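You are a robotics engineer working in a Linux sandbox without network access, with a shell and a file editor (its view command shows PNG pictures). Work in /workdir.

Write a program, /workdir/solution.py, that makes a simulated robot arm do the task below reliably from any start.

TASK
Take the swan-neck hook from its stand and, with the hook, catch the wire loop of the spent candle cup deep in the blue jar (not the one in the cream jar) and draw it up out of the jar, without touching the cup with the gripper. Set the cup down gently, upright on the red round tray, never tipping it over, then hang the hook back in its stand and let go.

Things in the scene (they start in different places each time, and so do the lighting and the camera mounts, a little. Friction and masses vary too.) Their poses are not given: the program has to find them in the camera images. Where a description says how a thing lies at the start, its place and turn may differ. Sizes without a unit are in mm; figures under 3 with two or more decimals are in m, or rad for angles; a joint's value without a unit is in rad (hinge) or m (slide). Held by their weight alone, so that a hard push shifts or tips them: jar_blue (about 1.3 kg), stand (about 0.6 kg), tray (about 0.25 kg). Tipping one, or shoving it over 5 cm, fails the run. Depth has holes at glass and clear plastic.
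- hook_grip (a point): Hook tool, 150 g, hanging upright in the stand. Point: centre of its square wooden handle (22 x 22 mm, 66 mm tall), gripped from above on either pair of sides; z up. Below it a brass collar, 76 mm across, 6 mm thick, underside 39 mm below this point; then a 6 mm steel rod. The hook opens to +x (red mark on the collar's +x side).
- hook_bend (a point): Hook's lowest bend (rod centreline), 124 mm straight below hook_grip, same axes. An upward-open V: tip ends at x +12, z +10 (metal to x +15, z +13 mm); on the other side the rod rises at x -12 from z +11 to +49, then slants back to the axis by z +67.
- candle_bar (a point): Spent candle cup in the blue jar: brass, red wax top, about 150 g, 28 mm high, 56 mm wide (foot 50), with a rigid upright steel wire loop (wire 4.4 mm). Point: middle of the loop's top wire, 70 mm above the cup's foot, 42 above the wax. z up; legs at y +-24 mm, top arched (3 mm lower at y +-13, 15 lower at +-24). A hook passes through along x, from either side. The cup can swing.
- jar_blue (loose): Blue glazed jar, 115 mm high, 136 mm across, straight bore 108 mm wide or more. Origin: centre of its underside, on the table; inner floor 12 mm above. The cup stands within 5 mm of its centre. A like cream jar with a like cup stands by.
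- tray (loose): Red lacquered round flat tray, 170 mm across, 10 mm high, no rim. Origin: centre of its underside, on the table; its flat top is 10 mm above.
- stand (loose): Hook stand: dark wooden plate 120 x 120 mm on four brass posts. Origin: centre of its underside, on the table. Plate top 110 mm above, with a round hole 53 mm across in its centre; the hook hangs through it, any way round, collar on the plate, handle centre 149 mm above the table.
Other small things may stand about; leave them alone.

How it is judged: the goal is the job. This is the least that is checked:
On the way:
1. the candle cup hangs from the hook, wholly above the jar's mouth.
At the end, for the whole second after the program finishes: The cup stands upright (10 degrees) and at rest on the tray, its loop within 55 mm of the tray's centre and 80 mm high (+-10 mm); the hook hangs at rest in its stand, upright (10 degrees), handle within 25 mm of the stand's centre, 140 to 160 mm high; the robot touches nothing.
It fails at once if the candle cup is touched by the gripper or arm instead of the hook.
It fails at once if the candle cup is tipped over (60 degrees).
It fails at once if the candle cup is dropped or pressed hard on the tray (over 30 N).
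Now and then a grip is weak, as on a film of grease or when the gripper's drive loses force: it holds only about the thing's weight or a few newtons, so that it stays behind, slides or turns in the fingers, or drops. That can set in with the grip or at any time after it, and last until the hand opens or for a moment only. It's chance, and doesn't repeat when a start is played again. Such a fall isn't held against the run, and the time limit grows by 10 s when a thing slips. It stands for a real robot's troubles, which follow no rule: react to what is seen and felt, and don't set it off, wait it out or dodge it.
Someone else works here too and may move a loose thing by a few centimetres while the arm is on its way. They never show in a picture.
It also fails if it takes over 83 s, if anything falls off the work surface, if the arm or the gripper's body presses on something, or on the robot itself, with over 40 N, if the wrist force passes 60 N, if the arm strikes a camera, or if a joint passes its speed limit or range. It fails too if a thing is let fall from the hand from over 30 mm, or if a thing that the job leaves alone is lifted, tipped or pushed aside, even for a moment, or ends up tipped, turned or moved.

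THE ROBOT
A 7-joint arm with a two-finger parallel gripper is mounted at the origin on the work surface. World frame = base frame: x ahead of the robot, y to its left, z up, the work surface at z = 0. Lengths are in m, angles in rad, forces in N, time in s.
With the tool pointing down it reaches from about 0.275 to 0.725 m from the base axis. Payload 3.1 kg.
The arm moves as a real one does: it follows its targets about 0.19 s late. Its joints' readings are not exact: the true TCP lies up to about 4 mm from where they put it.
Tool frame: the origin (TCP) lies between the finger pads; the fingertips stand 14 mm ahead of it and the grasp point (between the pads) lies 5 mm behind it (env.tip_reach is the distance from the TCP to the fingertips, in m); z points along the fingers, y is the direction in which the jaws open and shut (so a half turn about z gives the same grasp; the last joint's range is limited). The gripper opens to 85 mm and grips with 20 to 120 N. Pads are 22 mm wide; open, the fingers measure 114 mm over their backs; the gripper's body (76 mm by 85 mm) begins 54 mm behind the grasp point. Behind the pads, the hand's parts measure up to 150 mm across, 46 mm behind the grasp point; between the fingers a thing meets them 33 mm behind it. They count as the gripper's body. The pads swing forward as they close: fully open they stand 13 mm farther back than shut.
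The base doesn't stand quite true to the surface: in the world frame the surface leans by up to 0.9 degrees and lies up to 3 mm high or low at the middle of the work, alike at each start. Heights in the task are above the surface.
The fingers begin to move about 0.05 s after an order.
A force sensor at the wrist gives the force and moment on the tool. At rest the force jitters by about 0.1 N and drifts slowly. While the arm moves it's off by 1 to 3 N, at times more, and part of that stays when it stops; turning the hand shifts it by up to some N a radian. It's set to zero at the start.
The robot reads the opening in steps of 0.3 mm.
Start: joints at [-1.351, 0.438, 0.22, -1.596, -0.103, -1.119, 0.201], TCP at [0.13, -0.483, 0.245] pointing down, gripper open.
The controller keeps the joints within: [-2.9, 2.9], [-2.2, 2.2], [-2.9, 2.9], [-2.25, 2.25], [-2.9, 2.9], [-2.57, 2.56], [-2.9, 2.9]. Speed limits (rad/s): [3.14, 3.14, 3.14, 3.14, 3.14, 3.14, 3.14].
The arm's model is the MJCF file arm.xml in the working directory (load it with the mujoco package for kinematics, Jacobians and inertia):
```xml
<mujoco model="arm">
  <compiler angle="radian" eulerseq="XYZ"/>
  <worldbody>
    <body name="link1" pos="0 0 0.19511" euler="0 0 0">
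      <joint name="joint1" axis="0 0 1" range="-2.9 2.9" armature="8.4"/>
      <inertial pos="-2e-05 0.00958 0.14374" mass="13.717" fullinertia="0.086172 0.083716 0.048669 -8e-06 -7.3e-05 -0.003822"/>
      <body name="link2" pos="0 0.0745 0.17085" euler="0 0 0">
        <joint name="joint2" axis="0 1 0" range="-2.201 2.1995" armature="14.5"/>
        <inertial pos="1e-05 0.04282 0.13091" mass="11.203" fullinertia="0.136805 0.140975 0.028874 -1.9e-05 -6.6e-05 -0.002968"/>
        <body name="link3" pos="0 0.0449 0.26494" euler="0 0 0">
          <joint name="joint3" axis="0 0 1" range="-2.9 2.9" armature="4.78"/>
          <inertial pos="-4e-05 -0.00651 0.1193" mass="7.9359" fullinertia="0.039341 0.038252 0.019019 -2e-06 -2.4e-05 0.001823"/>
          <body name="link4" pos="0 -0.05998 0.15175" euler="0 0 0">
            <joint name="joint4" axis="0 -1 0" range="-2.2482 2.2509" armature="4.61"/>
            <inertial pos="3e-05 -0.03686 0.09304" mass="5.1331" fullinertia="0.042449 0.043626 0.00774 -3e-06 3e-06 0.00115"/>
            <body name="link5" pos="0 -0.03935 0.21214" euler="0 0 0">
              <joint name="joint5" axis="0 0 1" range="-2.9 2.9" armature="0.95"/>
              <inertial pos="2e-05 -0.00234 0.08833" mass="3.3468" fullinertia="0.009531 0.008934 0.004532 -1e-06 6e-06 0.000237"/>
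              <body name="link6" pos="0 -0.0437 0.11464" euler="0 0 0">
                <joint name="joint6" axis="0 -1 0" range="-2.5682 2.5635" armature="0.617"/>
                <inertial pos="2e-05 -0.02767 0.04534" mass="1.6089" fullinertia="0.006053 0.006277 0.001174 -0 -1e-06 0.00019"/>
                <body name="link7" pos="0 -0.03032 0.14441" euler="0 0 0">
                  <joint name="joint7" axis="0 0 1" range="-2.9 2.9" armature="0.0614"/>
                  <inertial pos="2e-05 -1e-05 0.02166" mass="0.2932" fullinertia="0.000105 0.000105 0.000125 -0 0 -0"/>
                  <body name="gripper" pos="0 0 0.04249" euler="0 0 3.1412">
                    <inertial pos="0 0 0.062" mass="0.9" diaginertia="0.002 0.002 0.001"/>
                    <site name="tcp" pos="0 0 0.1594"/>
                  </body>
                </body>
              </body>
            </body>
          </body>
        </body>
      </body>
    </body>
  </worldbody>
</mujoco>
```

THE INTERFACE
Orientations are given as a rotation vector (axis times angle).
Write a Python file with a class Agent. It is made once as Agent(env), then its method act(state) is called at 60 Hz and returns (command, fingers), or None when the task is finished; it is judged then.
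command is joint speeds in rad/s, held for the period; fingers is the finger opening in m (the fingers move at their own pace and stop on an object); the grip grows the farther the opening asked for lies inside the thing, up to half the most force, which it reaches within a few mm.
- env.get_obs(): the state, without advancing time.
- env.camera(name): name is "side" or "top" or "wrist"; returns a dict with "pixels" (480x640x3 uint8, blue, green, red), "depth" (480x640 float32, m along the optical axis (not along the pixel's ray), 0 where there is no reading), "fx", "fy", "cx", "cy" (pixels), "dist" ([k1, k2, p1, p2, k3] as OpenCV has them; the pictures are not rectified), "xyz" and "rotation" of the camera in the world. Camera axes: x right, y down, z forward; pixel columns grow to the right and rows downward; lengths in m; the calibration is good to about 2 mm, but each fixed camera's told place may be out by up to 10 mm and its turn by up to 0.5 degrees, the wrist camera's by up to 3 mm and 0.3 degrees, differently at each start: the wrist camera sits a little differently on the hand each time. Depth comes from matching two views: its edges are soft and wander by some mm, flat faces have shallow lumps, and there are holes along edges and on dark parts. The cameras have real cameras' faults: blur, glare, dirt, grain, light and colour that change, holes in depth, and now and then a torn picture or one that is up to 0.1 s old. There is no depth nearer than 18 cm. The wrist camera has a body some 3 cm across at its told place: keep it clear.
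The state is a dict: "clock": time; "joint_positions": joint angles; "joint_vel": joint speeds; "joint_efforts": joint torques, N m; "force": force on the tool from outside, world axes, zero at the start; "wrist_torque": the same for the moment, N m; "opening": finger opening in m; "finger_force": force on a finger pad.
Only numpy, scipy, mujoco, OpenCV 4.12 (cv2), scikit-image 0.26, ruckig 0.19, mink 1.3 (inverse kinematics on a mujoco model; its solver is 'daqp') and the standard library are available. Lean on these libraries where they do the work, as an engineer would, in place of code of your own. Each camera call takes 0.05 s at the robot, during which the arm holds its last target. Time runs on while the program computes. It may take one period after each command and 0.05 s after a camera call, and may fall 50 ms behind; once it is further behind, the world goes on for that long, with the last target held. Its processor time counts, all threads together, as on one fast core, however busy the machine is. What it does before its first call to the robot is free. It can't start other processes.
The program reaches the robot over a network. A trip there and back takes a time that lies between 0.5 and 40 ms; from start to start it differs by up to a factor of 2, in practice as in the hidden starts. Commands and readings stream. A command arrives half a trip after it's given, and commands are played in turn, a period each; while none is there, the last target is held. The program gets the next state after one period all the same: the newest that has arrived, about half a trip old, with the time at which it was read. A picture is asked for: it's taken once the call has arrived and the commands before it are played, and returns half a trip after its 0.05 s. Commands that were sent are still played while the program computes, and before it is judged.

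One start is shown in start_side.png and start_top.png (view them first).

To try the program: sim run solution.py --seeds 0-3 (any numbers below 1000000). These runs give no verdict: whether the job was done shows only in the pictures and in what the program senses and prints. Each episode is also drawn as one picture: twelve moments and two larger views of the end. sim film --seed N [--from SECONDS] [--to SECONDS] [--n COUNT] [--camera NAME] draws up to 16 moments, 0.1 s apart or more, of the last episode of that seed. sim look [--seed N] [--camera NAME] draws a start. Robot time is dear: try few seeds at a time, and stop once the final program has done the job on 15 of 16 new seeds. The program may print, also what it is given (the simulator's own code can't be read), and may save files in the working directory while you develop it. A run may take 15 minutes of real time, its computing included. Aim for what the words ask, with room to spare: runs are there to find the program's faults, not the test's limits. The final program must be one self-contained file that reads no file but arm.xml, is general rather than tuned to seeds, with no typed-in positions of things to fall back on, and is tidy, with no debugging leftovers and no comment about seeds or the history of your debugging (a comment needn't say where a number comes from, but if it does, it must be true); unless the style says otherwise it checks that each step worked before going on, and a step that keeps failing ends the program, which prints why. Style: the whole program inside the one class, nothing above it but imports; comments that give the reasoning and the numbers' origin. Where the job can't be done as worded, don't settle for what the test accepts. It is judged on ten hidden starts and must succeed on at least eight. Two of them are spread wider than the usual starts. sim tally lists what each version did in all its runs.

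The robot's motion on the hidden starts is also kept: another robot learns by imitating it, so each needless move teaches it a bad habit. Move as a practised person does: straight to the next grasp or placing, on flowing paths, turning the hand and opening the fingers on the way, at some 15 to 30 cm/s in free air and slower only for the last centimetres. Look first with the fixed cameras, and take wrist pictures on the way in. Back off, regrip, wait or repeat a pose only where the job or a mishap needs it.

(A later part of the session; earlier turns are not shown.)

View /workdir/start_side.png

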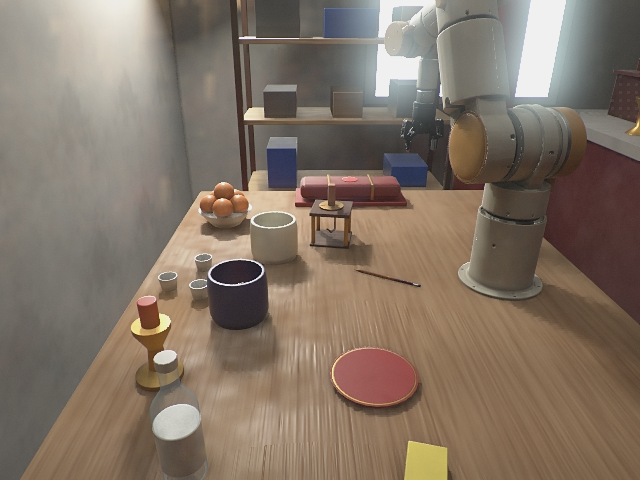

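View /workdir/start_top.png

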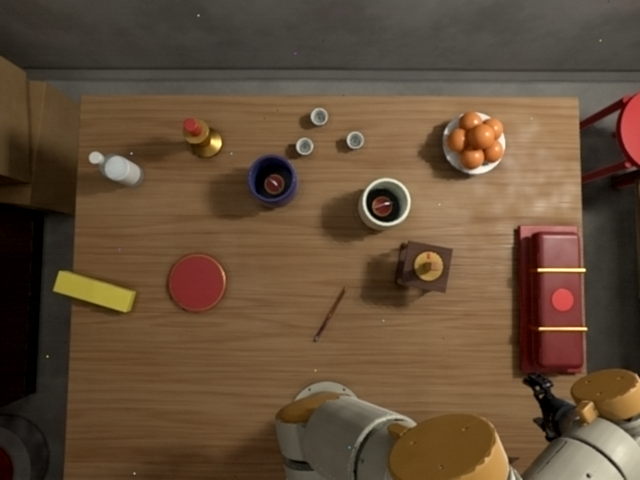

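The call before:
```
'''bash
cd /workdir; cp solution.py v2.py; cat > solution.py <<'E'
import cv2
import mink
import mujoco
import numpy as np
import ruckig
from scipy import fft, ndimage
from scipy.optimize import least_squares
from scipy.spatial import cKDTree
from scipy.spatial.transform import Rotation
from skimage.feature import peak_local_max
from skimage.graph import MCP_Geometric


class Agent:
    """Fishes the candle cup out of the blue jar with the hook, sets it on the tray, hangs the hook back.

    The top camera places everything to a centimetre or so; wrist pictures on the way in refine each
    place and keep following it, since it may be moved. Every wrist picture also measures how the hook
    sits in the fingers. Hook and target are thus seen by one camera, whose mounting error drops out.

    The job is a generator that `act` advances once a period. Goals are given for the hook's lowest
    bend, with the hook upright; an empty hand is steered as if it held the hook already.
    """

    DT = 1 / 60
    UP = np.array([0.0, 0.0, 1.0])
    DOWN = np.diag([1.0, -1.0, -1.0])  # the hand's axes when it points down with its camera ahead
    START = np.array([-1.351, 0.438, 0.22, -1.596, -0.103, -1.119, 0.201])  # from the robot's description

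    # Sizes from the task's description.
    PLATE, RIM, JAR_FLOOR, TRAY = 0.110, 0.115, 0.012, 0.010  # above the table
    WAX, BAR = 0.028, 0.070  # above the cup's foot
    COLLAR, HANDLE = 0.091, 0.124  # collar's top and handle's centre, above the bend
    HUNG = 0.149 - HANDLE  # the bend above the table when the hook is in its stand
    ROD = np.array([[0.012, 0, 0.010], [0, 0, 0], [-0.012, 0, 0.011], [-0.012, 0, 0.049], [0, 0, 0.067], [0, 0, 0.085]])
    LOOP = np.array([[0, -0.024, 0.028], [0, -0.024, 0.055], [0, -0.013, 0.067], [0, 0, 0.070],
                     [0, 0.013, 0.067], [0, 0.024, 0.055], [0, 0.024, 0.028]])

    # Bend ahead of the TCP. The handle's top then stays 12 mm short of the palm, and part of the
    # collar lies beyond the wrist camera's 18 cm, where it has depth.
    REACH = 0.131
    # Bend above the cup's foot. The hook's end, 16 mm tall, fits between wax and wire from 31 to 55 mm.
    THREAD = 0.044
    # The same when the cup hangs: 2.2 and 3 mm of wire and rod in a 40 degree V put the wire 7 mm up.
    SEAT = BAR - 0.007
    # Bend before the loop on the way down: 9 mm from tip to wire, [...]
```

View /workdir/m.png

```text
1486819 2.09 [0.39, 0.63, 0.55, 0.79, -0.43, -0.49, -0.38, -0.46, -0.18, -0.25, -0.18, -0.12, -0.26, -0.27, -0.27, -0.26] (array([0.5981, 0.0745, 0.0502]), array([0.6768, 0.439 , 0.591 ]))
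14868c5 1.92 [0.54, 0.46, 0.92, 0.42, 0.54, 0.42, 0.91, 0.4, 0.55, 0.3, 0.91, 0.41, 0.55, 0.46, 0.92, 0.4] (array([ 0.66  , -0.071 ,  0.0819]), array([-0.0481,  0.8787,  0.475 ]))
1490606 1.97 [0.48, 0.53, 0.9, 0.9, 0.18, 0.23, 0.47, 0.54, 0.14, 0.14, 0.42, 0.89, 0.15, 0.22, 0.47, 0.56] (array([0.4138, 0.0085, 0.0705]), array([-0.0363, -0.9289, -0.3686]))
1490633 1.87 [-0.01, -0.03, -0.01, 0.01, 0.4, 0.14, 0.48, 0.05, -0.01, -0.01, 0.0, -0.01, -0.03, -0.01, 0.02, -0.03] (array([0.3569, 0.076 , 0.0697]), array([ 0.9201,  0.1791, -0.3482]))
14958b1 2.01 [0.55, 0.9, 0.42, 0.5, -0.05, 0.89, 0.51, 0.48, 0.92, 0.92, 0.53, 0.49, 0.92, 0.92, 0.52, 0.53] (array([ 0.5319, -0.2243,  0.0573]), array([ 0.0897, -0.971 , -0.2218]))
150031a 1.73 [0.47, 0.34, 0.79, 0.79, 0.41, 0.42, 0.34, 0.35, 0.45, 0.25, 0.41, 0.16, 0.42, 0.31, 0.73, 0.22] (array([ 0.478 , -0.4146,  0.0658]), array([-0.9207,  0.1275, -0.3688]))
```

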